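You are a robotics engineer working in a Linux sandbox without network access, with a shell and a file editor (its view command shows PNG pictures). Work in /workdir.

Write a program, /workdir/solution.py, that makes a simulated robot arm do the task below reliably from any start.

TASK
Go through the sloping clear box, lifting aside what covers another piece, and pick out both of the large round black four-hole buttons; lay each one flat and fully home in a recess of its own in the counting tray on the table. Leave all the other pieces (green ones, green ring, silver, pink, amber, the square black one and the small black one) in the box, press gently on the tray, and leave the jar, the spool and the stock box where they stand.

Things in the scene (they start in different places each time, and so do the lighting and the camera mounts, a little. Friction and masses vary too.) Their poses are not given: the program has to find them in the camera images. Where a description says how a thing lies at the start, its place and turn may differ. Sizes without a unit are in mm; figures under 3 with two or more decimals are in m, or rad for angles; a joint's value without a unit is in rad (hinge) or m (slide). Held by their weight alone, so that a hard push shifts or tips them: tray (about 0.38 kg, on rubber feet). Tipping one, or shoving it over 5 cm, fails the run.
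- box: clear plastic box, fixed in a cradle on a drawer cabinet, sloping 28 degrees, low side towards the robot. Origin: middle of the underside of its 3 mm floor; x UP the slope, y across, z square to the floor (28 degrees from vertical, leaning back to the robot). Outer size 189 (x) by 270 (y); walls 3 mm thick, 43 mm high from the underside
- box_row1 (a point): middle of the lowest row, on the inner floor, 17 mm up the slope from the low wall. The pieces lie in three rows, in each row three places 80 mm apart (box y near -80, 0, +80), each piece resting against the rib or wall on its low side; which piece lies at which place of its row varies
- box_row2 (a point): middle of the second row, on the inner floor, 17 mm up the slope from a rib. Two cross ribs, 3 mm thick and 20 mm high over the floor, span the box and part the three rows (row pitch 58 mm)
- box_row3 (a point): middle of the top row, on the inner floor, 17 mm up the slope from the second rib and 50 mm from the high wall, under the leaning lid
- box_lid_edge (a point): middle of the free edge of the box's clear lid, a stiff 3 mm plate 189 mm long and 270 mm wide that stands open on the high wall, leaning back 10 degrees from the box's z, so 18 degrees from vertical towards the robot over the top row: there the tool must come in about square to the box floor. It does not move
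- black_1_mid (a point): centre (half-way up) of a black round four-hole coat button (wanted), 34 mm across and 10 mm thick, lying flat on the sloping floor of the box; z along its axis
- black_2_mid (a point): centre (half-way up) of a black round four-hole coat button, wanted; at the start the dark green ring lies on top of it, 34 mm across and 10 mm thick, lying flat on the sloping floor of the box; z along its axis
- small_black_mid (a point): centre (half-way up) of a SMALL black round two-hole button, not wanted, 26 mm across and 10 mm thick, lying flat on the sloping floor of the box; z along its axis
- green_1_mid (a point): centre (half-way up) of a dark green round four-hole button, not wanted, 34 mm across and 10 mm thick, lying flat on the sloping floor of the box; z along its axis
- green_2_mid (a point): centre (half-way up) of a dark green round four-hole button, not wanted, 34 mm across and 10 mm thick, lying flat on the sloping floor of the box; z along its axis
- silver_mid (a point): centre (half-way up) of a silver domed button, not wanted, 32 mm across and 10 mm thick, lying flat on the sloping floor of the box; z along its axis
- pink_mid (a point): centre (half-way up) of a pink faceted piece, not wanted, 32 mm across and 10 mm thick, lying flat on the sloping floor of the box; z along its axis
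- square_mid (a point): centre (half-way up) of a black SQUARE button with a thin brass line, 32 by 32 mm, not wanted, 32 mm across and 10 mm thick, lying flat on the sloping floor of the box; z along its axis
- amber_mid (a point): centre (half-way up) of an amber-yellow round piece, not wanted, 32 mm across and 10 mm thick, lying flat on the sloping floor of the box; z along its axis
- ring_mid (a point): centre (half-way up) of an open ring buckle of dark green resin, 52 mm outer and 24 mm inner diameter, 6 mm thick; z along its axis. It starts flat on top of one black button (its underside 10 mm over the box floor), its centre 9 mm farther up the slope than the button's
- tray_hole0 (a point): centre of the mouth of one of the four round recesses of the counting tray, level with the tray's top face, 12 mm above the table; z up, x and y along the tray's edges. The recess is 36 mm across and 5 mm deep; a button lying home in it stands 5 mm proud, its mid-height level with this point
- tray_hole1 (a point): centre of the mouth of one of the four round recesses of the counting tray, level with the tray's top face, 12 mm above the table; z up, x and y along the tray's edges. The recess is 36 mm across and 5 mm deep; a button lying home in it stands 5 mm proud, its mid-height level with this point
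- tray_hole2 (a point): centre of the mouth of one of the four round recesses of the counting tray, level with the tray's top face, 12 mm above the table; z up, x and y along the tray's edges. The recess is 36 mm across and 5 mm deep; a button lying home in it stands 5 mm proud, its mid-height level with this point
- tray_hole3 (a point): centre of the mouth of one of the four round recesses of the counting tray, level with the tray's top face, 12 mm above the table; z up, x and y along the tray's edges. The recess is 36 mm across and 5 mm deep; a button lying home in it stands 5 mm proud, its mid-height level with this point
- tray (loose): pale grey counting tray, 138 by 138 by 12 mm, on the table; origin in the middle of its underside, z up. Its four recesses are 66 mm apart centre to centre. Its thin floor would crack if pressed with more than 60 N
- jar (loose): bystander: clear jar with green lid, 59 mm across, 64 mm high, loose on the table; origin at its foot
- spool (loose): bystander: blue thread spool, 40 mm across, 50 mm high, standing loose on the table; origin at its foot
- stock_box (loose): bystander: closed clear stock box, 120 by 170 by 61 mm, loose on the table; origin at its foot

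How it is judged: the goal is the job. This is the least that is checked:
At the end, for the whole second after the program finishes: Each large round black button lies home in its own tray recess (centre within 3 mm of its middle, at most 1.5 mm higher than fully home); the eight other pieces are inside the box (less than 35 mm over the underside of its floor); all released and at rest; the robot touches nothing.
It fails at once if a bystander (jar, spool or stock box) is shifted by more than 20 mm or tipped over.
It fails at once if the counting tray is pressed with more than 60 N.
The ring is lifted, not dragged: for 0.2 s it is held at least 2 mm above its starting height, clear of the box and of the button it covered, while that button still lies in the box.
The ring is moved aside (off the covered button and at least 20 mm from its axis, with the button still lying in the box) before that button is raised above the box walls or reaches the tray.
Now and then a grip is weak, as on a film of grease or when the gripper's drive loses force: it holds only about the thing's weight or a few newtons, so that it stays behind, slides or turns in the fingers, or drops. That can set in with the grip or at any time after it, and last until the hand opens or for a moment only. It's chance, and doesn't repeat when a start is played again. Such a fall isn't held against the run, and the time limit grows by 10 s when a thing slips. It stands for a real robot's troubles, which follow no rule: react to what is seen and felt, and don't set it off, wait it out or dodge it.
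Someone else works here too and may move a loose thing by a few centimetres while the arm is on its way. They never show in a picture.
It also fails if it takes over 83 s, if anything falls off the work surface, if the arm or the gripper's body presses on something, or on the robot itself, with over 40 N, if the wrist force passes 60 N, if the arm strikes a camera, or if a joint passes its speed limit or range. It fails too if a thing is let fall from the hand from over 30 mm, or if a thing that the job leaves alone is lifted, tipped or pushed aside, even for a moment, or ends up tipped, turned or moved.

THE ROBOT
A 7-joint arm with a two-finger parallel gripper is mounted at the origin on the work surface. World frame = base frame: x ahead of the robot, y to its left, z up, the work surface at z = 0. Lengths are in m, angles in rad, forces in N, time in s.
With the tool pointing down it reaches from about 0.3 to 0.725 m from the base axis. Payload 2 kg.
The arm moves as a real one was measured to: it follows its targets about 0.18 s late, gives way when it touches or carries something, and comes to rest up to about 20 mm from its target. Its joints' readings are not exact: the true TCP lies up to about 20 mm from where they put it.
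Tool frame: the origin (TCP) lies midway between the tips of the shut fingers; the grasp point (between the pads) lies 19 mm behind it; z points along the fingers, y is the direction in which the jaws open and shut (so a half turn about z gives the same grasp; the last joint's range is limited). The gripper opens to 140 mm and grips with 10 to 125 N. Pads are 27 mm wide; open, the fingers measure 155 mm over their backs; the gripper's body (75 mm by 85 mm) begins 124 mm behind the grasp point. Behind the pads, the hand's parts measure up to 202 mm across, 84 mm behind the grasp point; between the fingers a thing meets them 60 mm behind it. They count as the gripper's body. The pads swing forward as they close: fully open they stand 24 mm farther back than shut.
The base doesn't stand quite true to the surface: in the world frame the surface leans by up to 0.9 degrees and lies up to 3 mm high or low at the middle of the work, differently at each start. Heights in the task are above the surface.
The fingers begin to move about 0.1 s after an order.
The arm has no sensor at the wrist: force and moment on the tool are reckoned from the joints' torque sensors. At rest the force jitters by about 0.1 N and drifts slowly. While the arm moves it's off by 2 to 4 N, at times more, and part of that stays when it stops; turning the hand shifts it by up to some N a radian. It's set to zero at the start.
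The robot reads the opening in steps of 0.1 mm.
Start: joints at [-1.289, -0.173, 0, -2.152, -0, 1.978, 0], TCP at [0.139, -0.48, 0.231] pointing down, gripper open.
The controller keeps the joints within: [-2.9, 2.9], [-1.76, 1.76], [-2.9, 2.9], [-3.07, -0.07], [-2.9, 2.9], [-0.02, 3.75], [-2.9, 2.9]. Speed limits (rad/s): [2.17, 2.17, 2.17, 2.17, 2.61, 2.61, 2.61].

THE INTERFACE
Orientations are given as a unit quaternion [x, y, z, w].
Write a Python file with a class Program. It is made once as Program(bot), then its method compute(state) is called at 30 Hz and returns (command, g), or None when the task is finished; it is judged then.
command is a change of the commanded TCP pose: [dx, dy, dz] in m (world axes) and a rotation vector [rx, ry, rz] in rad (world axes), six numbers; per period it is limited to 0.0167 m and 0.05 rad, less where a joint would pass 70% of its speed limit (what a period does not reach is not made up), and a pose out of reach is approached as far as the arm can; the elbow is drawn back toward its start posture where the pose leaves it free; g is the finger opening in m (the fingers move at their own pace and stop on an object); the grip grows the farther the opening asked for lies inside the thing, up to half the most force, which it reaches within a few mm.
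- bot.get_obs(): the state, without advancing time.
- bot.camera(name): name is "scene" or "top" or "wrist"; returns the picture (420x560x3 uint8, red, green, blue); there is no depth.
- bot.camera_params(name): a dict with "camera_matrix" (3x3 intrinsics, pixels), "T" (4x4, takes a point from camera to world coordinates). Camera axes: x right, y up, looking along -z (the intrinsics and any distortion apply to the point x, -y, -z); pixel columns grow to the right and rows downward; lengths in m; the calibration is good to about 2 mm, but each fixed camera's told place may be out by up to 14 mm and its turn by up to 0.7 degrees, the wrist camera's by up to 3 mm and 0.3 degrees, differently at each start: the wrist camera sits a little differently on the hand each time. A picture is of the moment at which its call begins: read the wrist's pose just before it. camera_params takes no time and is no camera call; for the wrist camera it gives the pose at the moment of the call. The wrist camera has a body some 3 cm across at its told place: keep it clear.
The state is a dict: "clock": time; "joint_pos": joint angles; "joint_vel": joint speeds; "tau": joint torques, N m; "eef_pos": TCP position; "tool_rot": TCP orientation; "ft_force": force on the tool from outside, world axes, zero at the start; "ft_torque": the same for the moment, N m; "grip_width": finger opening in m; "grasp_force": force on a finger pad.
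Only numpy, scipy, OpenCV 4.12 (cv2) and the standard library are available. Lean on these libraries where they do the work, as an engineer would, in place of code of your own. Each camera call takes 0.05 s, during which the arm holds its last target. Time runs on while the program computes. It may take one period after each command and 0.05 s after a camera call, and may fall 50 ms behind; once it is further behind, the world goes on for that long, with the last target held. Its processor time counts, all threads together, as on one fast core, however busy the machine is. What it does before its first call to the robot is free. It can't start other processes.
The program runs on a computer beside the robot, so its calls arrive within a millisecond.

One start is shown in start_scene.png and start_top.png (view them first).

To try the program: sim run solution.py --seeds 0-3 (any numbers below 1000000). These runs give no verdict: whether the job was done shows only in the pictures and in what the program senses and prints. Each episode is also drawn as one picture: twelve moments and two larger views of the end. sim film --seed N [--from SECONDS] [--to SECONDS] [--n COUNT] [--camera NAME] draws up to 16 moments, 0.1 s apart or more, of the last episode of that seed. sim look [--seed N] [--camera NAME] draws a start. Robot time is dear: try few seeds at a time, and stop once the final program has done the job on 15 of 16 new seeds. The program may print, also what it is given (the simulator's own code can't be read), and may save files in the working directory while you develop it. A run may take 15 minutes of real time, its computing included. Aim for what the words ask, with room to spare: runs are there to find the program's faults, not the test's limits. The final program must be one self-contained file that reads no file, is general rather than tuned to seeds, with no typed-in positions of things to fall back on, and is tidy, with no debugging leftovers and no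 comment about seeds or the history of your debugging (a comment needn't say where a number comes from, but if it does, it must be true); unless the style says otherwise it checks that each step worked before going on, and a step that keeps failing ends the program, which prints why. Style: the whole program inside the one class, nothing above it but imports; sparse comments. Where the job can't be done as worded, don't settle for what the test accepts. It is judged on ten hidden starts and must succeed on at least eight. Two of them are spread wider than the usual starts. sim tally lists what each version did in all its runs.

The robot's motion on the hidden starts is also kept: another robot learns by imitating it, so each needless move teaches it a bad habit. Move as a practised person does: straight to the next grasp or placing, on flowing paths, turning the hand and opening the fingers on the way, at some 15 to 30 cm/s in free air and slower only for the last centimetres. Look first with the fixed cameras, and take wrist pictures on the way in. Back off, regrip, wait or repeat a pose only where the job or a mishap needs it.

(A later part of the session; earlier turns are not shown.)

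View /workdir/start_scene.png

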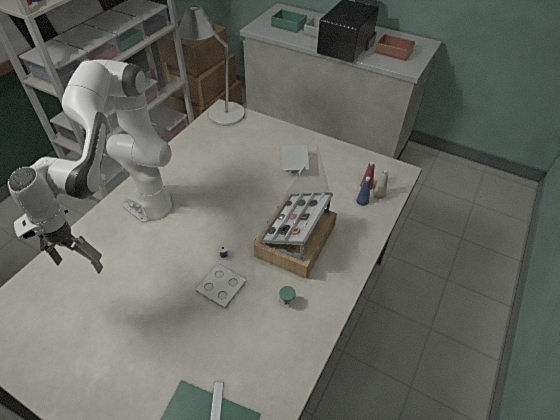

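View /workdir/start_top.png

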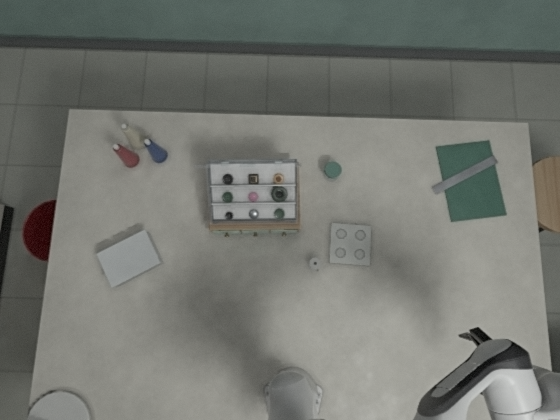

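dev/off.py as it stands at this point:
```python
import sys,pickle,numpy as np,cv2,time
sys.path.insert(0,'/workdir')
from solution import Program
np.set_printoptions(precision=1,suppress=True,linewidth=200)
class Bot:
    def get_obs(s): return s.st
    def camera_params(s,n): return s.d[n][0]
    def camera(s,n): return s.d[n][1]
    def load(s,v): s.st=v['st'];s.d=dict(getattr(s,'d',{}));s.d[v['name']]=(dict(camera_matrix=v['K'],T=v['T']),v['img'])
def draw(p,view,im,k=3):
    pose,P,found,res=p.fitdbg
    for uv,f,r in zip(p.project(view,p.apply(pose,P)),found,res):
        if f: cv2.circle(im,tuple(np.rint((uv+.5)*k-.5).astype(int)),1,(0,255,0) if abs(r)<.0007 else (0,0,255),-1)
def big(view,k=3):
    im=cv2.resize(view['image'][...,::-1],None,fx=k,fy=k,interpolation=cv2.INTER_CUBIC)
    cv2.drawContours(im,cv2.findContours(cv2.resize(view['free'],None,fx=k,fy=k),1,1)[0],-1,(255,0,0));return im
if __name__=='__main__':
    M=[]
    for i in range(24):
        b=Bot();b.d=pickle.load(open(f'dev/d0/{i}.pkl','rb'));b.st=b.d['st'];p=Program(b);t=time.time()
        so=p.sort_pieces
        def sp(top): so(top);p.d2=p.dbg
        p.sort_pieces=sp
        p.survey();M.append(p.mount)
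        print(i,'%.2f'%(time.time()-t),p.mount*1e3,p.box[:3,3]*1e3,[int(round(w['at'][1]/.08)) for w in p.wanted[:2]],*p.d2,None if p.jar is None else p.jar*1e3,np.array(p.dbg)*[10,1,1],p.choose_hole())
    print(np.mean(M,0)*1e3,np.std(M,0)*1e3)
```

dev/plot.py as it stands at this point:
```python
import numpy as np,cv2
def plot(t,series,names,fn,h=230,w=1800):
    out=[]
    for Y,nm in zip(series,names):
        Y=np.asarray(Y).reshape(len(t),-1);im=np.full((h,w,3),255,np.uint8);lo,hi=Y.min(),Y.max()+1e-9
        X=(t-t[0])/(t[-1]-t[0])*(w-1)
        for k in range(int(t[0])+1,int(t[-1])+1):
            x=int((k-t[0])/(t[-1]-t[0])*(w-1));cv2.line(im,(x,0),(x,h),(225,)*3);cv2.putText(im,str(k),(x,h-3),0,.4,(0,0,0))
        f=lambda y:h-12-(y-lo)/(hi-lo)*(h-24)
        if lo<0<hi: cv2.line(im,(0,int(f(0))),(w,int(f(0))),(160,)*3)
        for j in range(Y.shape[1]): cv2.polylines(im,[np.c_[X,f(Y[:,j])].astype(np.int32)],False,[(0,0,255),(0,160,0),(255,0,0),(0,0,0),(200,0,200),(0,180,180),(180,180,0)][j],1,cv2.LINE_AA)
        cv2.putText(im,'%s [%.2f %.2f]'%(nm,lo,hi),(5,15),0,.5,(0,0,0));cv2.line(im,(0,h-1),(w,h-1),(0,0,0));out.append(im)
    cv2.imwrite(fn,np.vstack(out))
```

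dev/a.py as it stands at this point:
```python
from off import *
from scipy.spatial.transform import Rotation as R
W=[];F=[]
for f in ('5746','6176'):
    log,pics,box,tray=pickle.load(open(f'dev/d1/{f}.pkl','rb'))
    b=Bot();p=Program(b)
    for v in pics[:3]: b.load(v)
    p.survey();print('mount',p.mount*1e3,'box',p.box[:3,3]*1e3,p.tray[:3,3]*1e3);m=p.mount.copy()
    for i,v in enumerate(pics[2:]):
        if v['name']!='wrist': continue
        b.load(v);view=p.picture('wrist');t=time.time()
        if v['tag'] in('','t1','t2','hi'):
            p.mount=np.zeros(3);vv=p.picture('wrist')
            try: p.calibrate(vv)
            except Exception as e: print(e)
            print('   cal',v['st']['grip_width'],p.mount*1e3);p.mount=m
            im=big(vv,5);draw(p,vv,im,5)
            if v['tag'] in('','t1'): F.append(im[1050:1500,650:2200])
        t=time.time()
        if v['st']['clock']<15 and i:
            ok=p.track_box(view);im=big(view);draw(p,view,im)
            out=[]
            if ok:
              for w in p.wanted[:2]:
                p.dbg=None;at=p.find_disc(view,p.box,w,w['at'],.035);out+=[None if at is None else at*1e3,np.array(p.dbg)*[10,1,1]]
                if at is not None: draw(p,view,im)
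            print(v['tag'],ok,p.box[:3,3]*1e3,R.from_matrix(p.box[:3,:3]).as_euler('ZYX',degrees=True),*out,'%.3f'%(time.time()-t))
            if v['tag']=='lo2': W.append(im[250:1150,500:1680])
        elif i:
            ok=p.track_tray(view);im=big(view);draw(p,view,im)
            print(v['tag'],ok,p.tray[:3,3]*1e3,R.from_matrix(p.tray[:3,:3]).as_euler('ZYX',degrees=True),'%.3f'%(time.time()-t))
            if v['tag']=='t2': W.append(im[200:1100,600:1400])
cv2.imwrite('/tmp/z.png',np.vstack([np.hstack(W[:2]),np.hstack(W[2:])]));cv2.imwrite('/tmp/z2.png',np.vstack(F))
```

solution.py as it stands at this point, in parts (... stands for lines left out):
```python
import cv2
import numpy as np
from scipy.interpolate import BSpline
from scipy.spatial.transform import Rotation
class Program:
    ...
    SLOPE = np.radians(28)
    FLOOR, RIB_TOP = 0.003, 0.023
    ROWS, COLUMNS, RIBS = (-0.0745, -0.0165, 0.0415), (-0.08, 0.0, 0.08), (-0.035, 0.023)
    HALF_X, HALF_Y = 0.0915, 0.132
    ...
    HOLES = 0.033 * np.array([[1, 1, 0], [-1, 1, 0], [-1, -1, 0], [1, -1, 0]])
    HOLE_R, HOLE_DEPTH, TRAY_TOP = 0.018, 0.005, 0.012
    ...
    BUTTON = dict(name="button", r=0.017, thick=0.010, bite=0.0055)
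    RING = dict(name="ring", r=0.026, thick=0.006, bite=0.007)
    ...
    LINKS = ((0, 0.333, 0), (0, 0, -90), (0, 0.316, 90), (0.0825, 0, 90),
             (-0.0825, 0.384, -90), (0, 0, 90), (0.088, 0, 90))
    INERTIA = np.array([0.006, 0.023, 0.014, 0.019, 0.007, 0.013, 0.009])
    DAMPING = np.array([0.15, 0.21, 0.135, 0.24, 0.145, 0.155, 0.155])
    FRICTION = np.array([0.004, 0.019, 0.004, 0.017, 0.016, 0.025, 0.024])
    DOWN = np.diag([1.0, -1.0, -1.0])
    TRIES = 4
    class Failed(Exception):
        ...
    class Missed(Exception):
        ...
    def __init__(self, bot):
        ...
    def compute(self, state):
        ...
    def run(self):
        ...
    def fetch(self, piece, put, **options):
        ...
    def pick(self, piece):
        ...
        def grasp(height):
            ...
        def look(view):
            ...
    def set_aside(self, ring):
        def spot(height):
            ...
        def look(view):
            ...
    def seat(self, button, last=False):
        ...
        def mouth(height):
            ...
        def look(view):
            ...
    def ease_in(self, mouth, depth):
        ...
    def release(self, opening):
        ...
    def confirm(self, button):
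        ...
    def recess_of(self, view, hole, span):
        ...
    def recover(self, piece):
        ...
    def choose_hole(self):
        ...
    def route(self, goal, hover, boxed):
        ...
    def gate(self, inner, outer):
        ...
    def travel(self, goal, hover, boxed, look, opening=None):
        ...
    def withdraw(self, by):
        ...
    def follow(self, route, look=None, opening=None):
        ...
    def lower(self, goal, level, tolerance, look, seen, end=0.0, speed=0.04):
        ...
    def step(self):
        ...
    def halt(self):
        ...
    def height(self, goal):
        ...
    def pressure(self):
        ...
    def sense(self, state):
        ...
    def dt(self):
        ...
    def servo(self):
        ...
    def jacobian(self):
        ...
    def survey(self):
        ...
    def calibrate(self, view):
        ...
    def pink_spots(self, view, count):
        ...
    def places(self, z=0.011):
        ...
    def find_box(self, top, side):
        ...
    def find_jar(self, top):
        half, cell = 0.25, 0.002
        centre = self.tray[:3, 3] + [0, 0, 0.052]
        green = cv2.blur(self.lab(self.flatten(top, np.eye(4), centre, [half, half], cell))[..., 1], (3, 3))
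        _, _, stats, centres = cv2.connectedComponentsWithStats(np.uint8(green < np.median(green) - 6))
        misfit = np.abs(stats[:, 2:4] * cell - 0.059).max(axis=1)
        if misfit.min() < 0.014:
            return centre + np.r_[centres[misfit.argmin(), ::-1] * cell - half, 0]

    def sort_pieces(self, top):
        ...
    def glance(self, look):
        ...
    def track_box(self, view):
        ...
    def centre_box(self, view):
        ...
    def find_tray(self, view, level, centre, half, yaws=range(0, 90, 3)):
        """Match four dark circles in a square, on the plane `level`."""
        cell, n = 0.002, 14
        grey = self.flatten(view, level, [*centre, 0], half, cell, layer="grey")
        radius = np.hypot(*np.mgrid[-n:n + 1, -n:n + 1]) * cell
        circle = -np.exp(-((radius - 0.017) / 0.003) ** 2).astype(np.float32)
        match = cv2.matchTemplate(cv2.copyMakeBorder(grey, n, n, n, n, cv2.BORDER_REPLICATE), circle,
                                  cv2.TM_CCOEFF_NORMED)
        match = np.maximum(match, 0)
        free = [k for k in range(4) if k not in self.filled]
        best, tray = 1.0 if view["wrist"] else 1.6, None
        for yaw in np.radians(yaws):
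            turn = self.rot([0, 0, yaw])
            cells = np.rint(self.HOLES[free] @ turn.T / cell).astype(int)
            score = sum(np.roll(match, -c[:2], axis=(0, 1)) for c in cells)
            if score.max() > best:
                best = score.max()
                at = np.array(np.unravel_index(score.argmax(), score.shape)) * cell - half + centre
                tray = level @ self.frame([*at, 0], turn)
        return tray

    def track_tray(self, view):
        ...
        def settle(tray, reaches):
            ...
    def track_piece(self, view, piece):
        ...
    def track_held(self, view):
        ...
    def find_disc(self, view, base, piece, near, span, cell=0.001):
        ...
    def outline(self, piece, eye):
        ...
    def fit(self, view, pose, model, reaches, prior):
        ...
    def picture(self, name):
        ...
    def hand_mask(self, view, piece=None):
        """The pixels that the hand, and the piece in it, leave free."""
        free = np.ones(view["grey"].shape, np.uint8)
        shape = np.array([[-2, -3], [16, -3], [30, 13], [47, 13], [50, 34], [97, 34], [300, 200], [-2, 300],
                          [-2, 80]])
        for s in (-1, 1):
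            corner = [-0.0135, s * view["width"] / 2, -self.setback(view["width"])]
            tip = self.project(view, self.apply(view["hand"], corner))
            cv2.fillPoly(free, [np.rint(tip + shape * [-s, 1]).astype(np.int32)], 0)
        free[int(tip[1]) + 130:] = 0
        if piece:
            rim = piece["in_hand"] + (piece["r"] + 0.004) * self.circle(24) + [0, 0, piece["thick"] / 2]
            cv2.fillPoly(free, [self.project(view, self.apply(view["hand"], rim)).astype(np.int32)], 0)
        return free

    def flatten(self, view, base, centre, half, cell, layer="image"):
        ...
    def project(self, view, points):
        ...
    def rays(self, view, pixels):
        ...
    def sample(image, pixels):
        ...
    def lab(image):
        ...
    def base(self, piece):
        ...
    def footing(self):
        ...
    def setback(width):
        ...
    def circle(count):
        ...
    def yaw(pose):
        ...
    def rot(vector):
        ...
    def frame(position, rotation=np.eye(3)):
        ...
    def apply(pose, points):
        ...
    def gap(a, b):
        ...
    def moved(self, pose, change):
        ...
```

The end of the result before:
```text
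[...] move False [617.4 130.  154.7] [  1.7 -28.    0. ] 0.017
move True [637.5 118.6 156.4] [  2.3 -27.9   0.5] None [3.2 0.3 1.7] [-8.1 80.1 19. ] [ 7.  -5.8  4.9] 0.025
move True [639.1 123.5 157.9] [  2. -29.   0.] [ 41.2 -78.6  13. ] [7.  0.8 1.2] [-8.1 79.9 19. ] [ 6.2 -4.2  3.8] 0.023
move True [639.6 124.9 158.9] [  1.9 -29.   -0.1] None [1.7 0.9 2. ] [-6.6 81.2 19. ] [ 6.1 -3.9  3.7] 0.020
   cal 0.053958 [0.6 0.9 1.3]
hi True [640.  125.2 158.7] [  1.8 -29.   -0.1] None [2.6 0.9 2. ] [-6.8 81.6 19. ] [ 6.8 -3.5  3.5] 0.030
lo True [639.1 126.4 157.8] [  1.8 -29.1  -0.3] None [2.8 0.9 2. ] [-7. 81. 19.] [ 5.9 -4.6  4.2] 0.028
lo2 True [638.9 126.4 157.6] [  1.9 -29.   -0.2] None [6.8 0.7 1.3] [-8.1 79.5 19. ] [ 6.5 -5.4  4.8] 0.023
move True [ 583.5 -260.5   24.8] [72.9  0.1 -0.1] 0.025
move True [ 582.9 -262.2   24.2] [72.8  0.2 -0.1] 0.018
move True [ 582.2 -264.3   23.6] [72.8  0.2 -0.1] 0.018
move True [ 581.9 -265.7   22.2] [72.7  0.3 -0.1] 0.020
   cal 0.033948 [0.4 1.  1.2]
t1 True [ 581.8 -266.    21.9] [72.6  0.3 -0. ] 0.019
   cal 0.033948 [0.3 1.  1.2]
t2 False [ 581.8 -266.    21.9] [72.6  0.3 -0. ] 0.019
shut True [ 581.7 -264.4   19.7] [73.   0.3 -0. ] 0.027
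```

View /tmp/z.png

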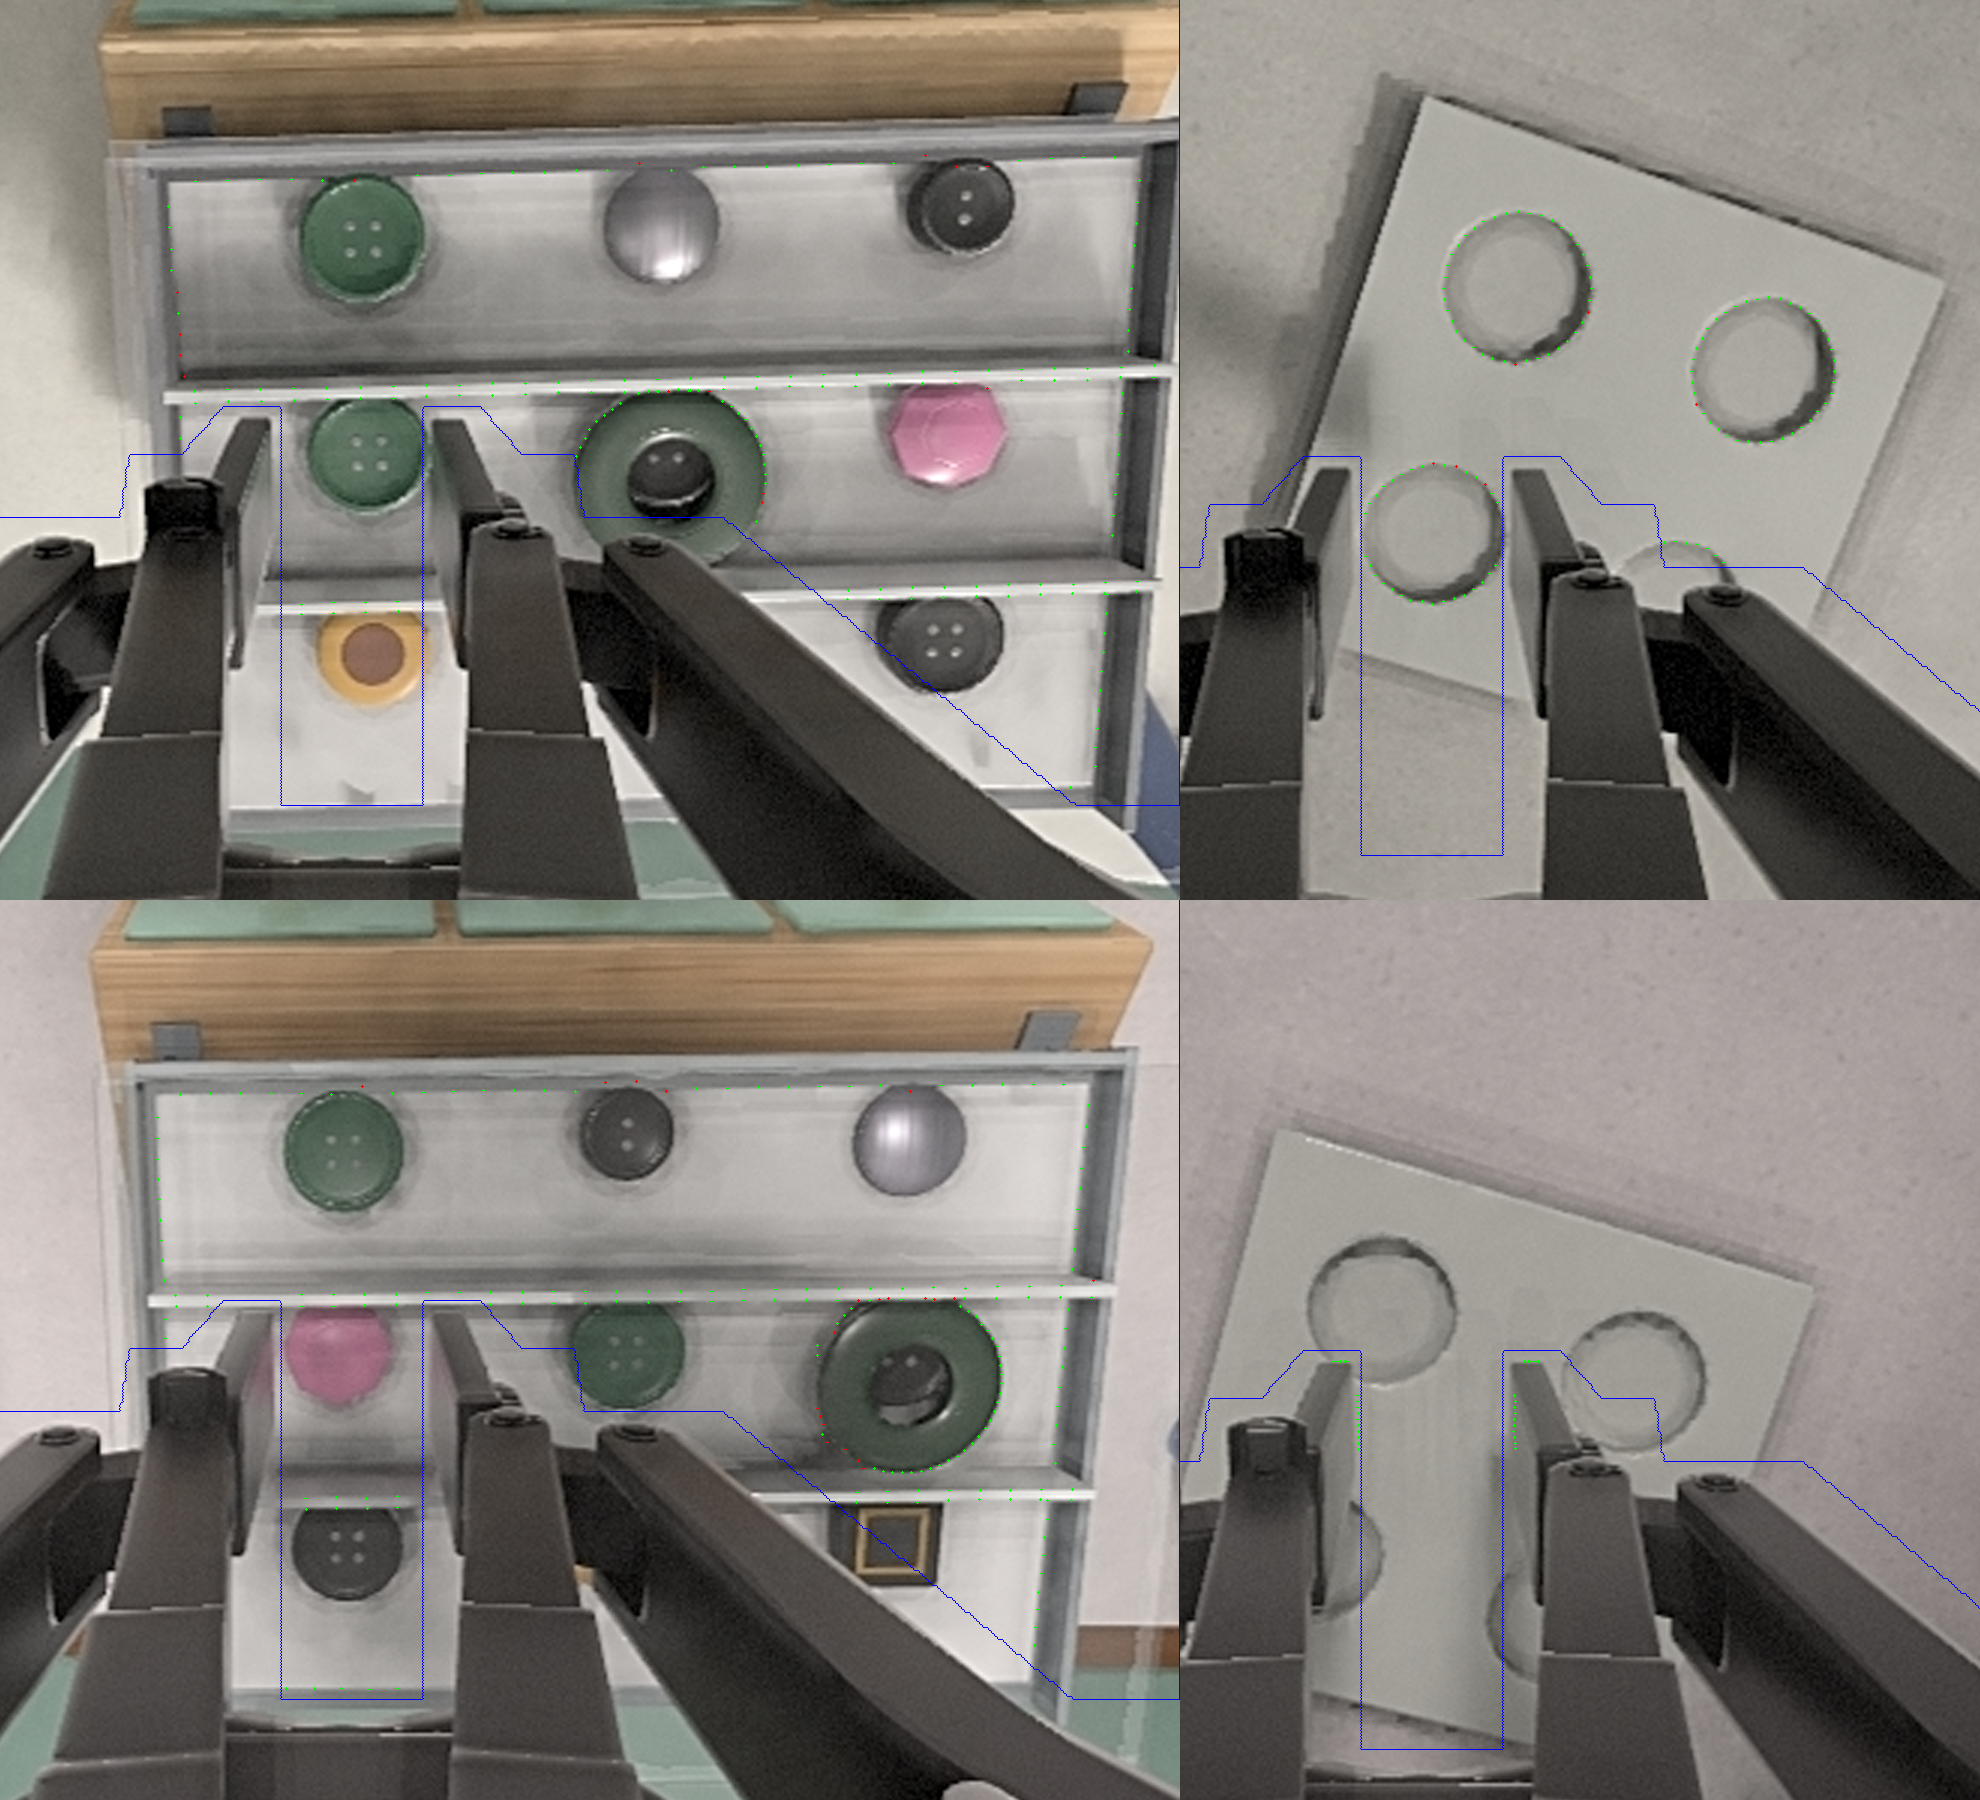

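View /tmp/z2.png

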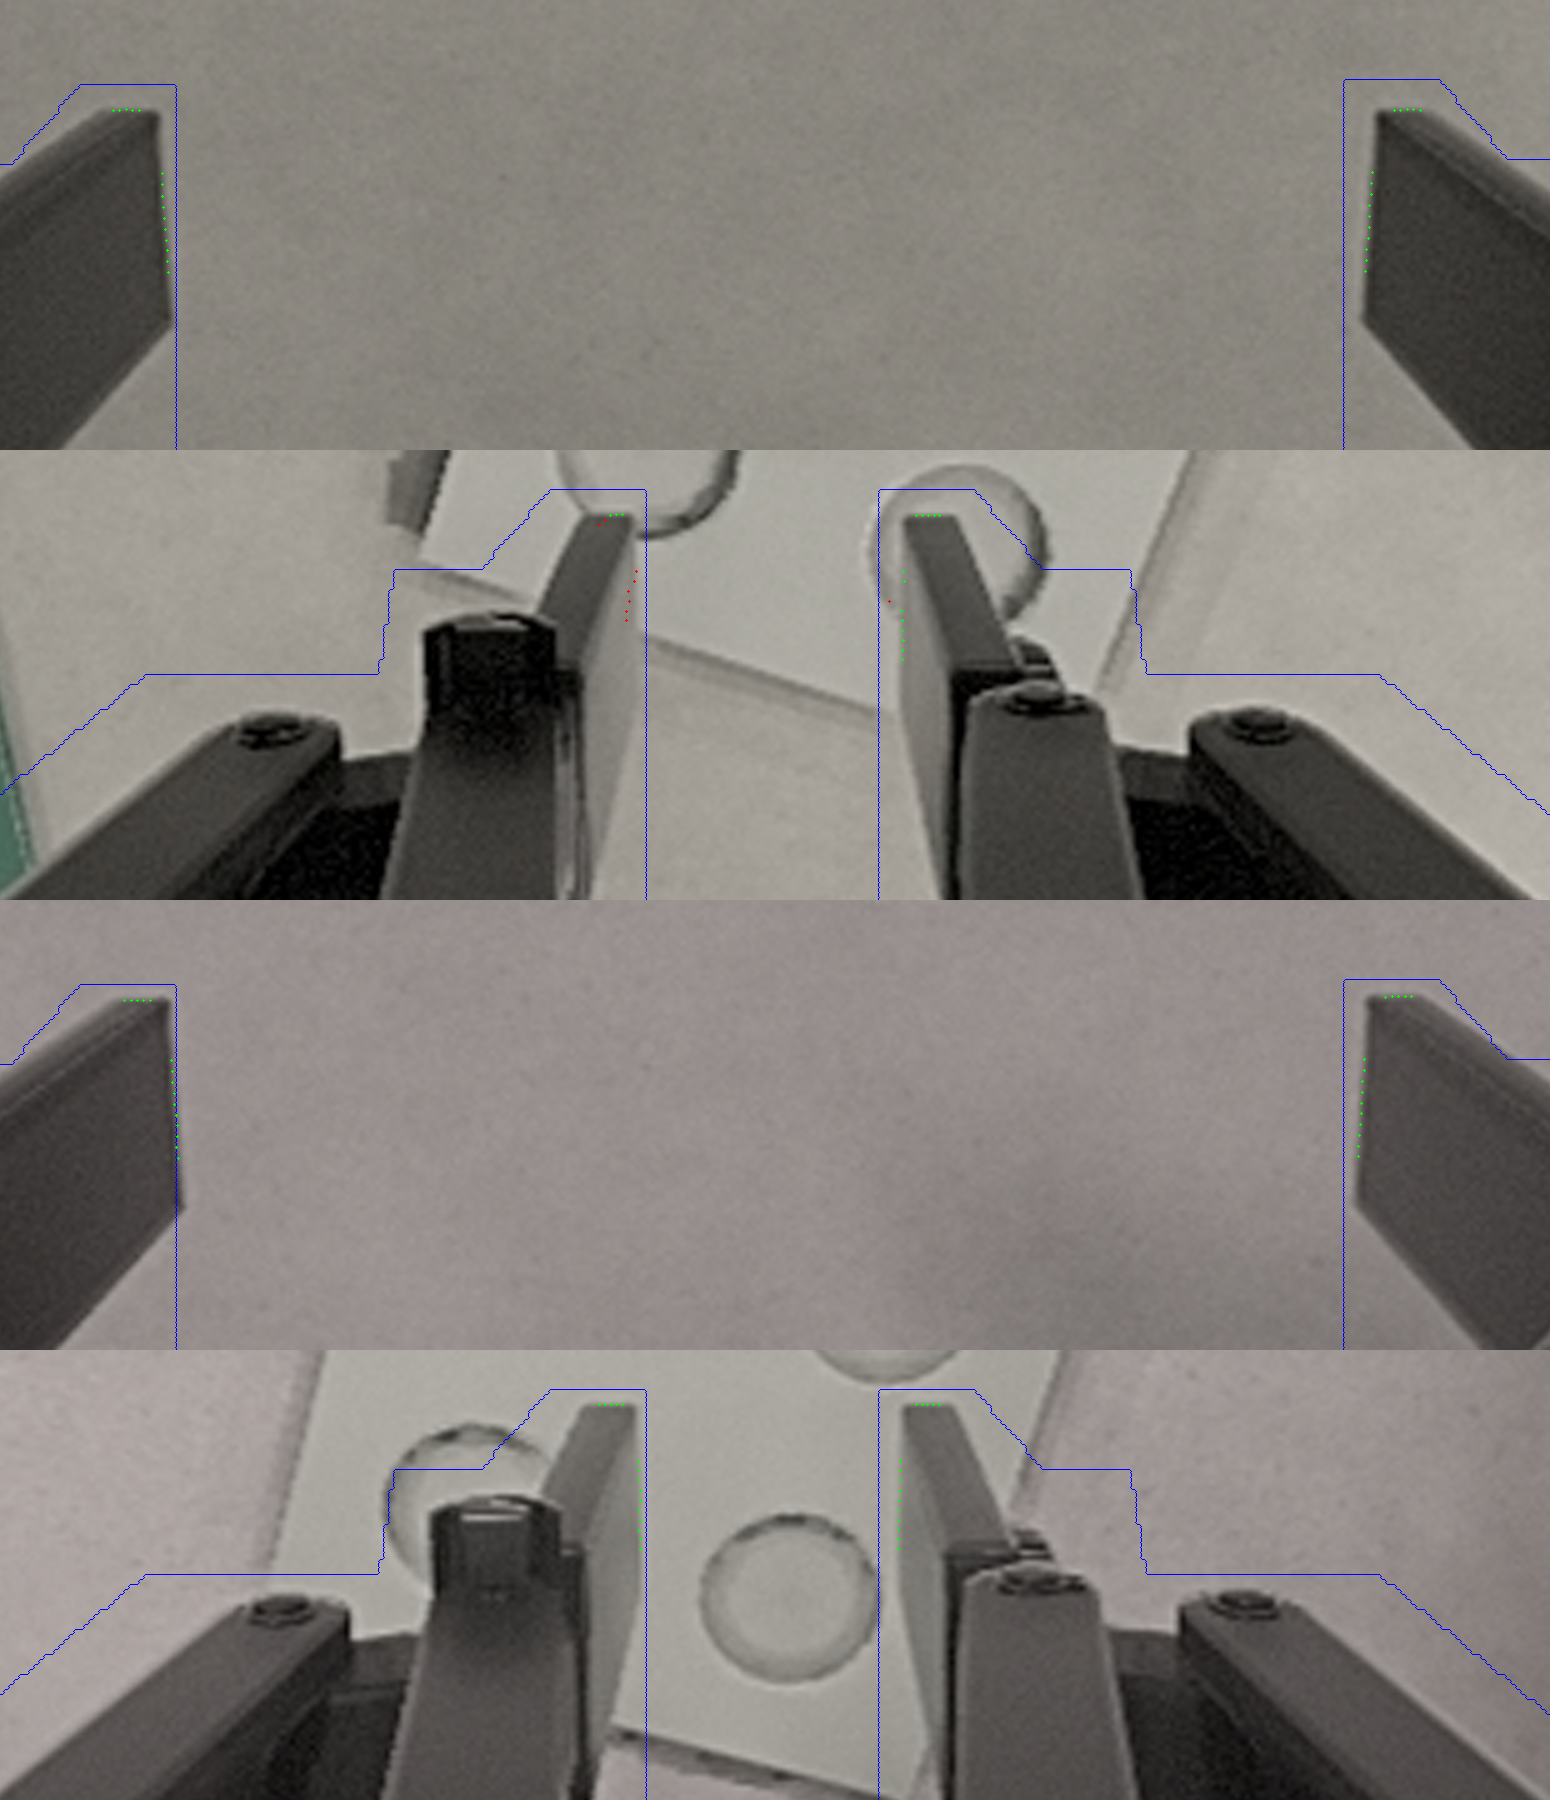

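```bash
cd /workdir; python3 - <<'E'
s=open('/workdir/solution.py').read()
s=s.replace("np.median(green) - 6","np.median(green) - 4").replace("self.lab(self.flatten(top, np.eye(4), centre, [half, half], cell))[..., 1], (3, 3))","self.lab(self.flatten(top, np.eye(4), centre, [half, half], cell))[..., 1], (5, 5))")
s=s.replace("half, cell = 0.25, 0.002","half, cell = 0.22, 0.002").replace("misfit.min() < 0.014","misfit.min() < 0.02")
s=s.replace("""[[-2, -3], [16, -3], [30, 13], [47, 13], [50, 34], [97, 34], [300, 200], [-2, 300],
                          [-2, 80]]""","""[[-1, -2], [14, -2], [28, 15], [45, 15], [48, 36], [92, 36], [300, 205], [12, 300],
                          [12, 95], [-2, 42]]""")
s=s.replace("best, tray = 1.0 if view","best, tray = 0.7 if view")
open('/workdir/solution.py','w').write(s)
E
python3 dev/off.py | grep None
cat > dev/wrap.py <<'E'


import pickle, time as _time, os
class _Bot:
    def __init__(s,bot,pics): s.b=bot;s.pics=pics
    def get_obs(s): return s.b.get_obs()
    def camera_params(s,n): return s.b.camera_params(n)
    def camera(s,n):
        st=s.b.get_obs();p=s.b.camera_params(n);im=s.b.camera(n);s.pics.append(dict(st=st,K=p['camera_matrix'],T=p['T'],img=im,name=n));return im
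_Base=Program
class Program(_Base):
    def __init__(s,bot):
        s.pics=[];s.log=[];s.ev=[];super().__init__(_Bot(bot,s.pics));np.set_printoptions(precision=1,suppress=True,linewidth=200)
    def note(s,*a): s.ev.append((s.now,)+a)
    def picture(s,n):
        import copy
        v=super().picture(n)
        s.pics[-1]['ctx']=copy.deepcopy({k:getattr(s,k,None) for k in 'box tray held filled mount wanted box_seen tray_seen jar'.split()});return v
    def lower(s,goal,level,tol,*a,**k):
        t=s.now;r=yield from super().lower(goal,level,tol,*a,**k)
        print('%.1f lower %.1fs touched=%d off'%(s.now,s.now-t,r),s.apply(np.linalg.inv(goal(0)),s.pose[:3,3])*[1e3,1e3,-1e3],'hand',None if not s.held else s.held['in_hand']*1e3);return r
    def ease_in(s,*a):
        print('EASE');yield from super().ease_in(*a)
    def recess_of(s,view,hole,span):
        home=s.HOLES[hole]+[0,0,.005];at=s.find_disc(view,s.tray,s.BUTTON,home,span);print('  recess',None if at is None else (at-home)*1e3);return super().recess_of(view,hole,span)
    def compute(s,st):
        try: r=super().compute(st)
        except Exception:
            import traceback;print(traceback.format_exc());r=None
        if r is None:
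            name='%d'%(abs(s.pics[0]['T'][0,3]*1e5));print('log',name)
            pickle.dump((s.log,s.pics),open('/workdir/dev/runs/%s.pkl'%name,'wb'))
        else: s.log.append(dict(s.state,aim=s.aim,ref=s.ref,sent=s.sent,pose=s.pose,twist=s.twist,g=s.grip,zero=s.force_zero.copy(),box=s.box,tray=s.tray))
        return r
E
mkdir -p dev/runs; cat > dev/go.sh <<'E'
cd /workdir; cat solution.py dev/wrap.py $2 > dev/logged.py; sim run dev/logged.py --seeds $1
E
bash dev/go.sh 3-4
```

```text
0 0.27 [-1.9  1.5  3.8] [617.2 110.7 149.1] [-1, 1] [ 0.6  6.4 13.3] [ 72.8 159.2 161.2] None [[  6.    6.4  13.3]
1 0.16 [-0.1  0.8  4.2] [577.1  98.8 143.3] [1, 0] [ 0.8  4.5 12. ] [ 52.9 105.9 109.6] None [[  7.8   4.5  12. ]
2 0.16 [-2.4  1.6  2.5] [600.6 113.5 149.9] [0, 1] [ 0.2  3.6 11.1] [ 46.2 116.6 118.7] None [[  1.8   3.6  11.1]
4 0.14 [-1.5 -0.9  3.4] [592.8 183.  147.7] [1, 1] [ 0.9  6.  13.6] [ 84.1 161.2 173.5] None [[  9.3   6.   13.6]
5 0.15 [2.  1.7 2.1] [615.4 151.9 157.2] [1, 0] [ 0.3  4.5 11.9] [ 64.2 129.6 137.8] None [[  3.3   4.5  11.9]
10 0.13 [-2.  -1.   1.2] [626.8 106.  159. ] [-1, 1] [ 0.7  5.1 10.6] [ 81.9 140.6 147.3] None [[  7.5   5.1  10.6]
11 0.13 [-2.4  2.3  2. ] [562.5 131.8 141.9] [1, -1] [ 1.   5.9 13.6] [ 91.2 162.3 163.2] None [[ 10.3   5.9  13.6]
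13 0.15 [-0.2  2.7  4.4] [638.  170.1 144. ] [0, 1] [0.2 3.4 9.8] [ 62.2 125.7 135.4] None [[  2.    3.4   9.8]
15 0.15 [-0.2 -1.8  4.7] [613.5 162.1 145.2] [-1, -1] [ 1.   3.2 10.5] [ 66.4 124.6 127.9] None [[  9.9   3.2  10.5]
16 0.16 [-2.   0.7  4.1] [597.2 114.8 137.6] [0, -1] [ 0.3  5.7 12.3] [ 67.8 147.  151.7] None [[  2.6   5.7  12.3]
17 0.15 [1.4 0.6 5.2] [603.9 113.2 155.2] [-1, -1] [0.1 3.6 9.8] [ 70.  139.9 140.8] None [[  0.8   3.6   9.8]
18 0.17 [-2.   1.5  4.9] [596.7 152.  152.8] [0, 1] [ 0.5  4.7 11. ] [ 99.  201.6 202.7] None [[  5.4   4.7  11. ]
19 0.17 [-0.7 -0.5  2.7] [603.2 176.3 149.3] [0, -1] [ 0.7  3.5 10.8] [ 61.9 128.8 133.8] None [[  7.5   3.5  10.8]
20 0.17 [-0.4  1.1  4.2] [587.3 119.8 132.2] [0, -1] [ 0.2  4.3 10.1] [ 98.1 152.8 159.2] None [[  2.5   4.3  10.1]
21 0.17 [0.7 1.3 3.8] [634.3 151.4 153.7] [-1, -1] [1.  4.7 8.6] [ 71.6 116.  117.9] None [[ 10.    4.7   8.6]
22 0.17 [-1.1  1.5  1.9] [590.6 101.3 142.8] [1, -1] [ 0.1  5.4 11.2] [ 48.8 106.9 111.5] None [[  1.1   5.4  11.2]
23 0.16 [-1.1  1.4  5.3] [613.7 127.7 150.9] [-1, 0] [ 0.5  4.3 12.4] [ 61. 106. 115.] None [[  5.4   4.3  12.4]
seed 3: ran (6.67 s, 0.21 s of it while the program computed)
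  peaks (forces smoothed over 0.04 s; joint_speed as a share of its limit): {'wrist_N': 28.3, 'joint_speed': 0.37}
  printed:
    5.4 lower 1.4s touched=1 off [ 3.5 -2.2  7.4] hand None
    5.4 s, button: the fingers met something on the way down
    Stopped: no recovery
    log 32098
seed 4: ran (7.35 s, 0.2 s of it while the program computed)
  peaks (forces smoothed over 0.04 s; joint_speed as a share of its limit): {'wrist_N': 14.71, 'joint_speed': 0.35}
  printed:
    6.0 lower 2.3s touched=1 off [ 5.3 11.1  6.8] hand None
    6.0 s, button: the fingers met something on the way down
    Stopped: no recovery
    log 32603
seed 3 drawn, picture: /workdir/pics/film_28_3.png
seed 4 drawn, picture: /workdir/pics/film_28_4.png
2 run
```

```bash
cd /workdir; cat > dev/pl.py <<'E'
from off import *
from plot import plot
log,pics=pickle.load(open(f'dev/runs/{sys.argv[1]}.pkl','rb'))
a,b=(float(x) for x in sys.argv[2:4]) if len(sys.argv)>2 else (0,99)
log=[l for l in log if a<=l['clock']<=b];t=np.array([l['clock'] for l in log]);g=Program.gap
E=np.array([g(l['ref'],l['pose'])-.07*l['twist'] for l in log]);S=np.array([g(l['sent'],l['aim']) for l in log]);P=np.array([l['eef_pos'] for l in log])
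V=np.gradient(P,t,axis=0)
plot(t,[np.clip(E[:,:3]*1e3,-6,6),np.degrees(E[:,3:]),S[:,:3]*1e3,np.c_[V,np.linalg.norm(V,axis=1)],[l['ft_force'] for l in log],[[l['grip_width']*1e3,l['grasp_force']] for l in log],[np.r_[l['box'][:3,3]-log[-1]['box'][:3,3],l['tray'][:3,3]-log[-1]['tray'][:3,3]]*1e3 for l in log],[l['joint_vel'] for l in log]],'err roterr sent vel F grip est qd'.split(),'/tmp/z.png',h=190)
w=[p['img'][...,::-1].copy() for p in pics if p['name']=='wrist' and a<=p['st']['clock']<=b];ts=[p['st']['clock'] for p in pics if p['name']=='wrist' and a<=p['st']['clock']<=b]
for im,x in zip(w,ts): cv2.putText(im,'%.2f'%x,(5,20),0,.7,(0,0,255),2)
w=w[-12:];w+=[w[0]*0]*(-len(w)%3);cv2.imwrite('/tmp/z2.png',np.vstack([np.hstack(w[i:i+3]) for i in range(0,len(w),3)]))
E
python3 dev/pl.py 32603
```

View /tmp/z.png

View /tmp/z2.png

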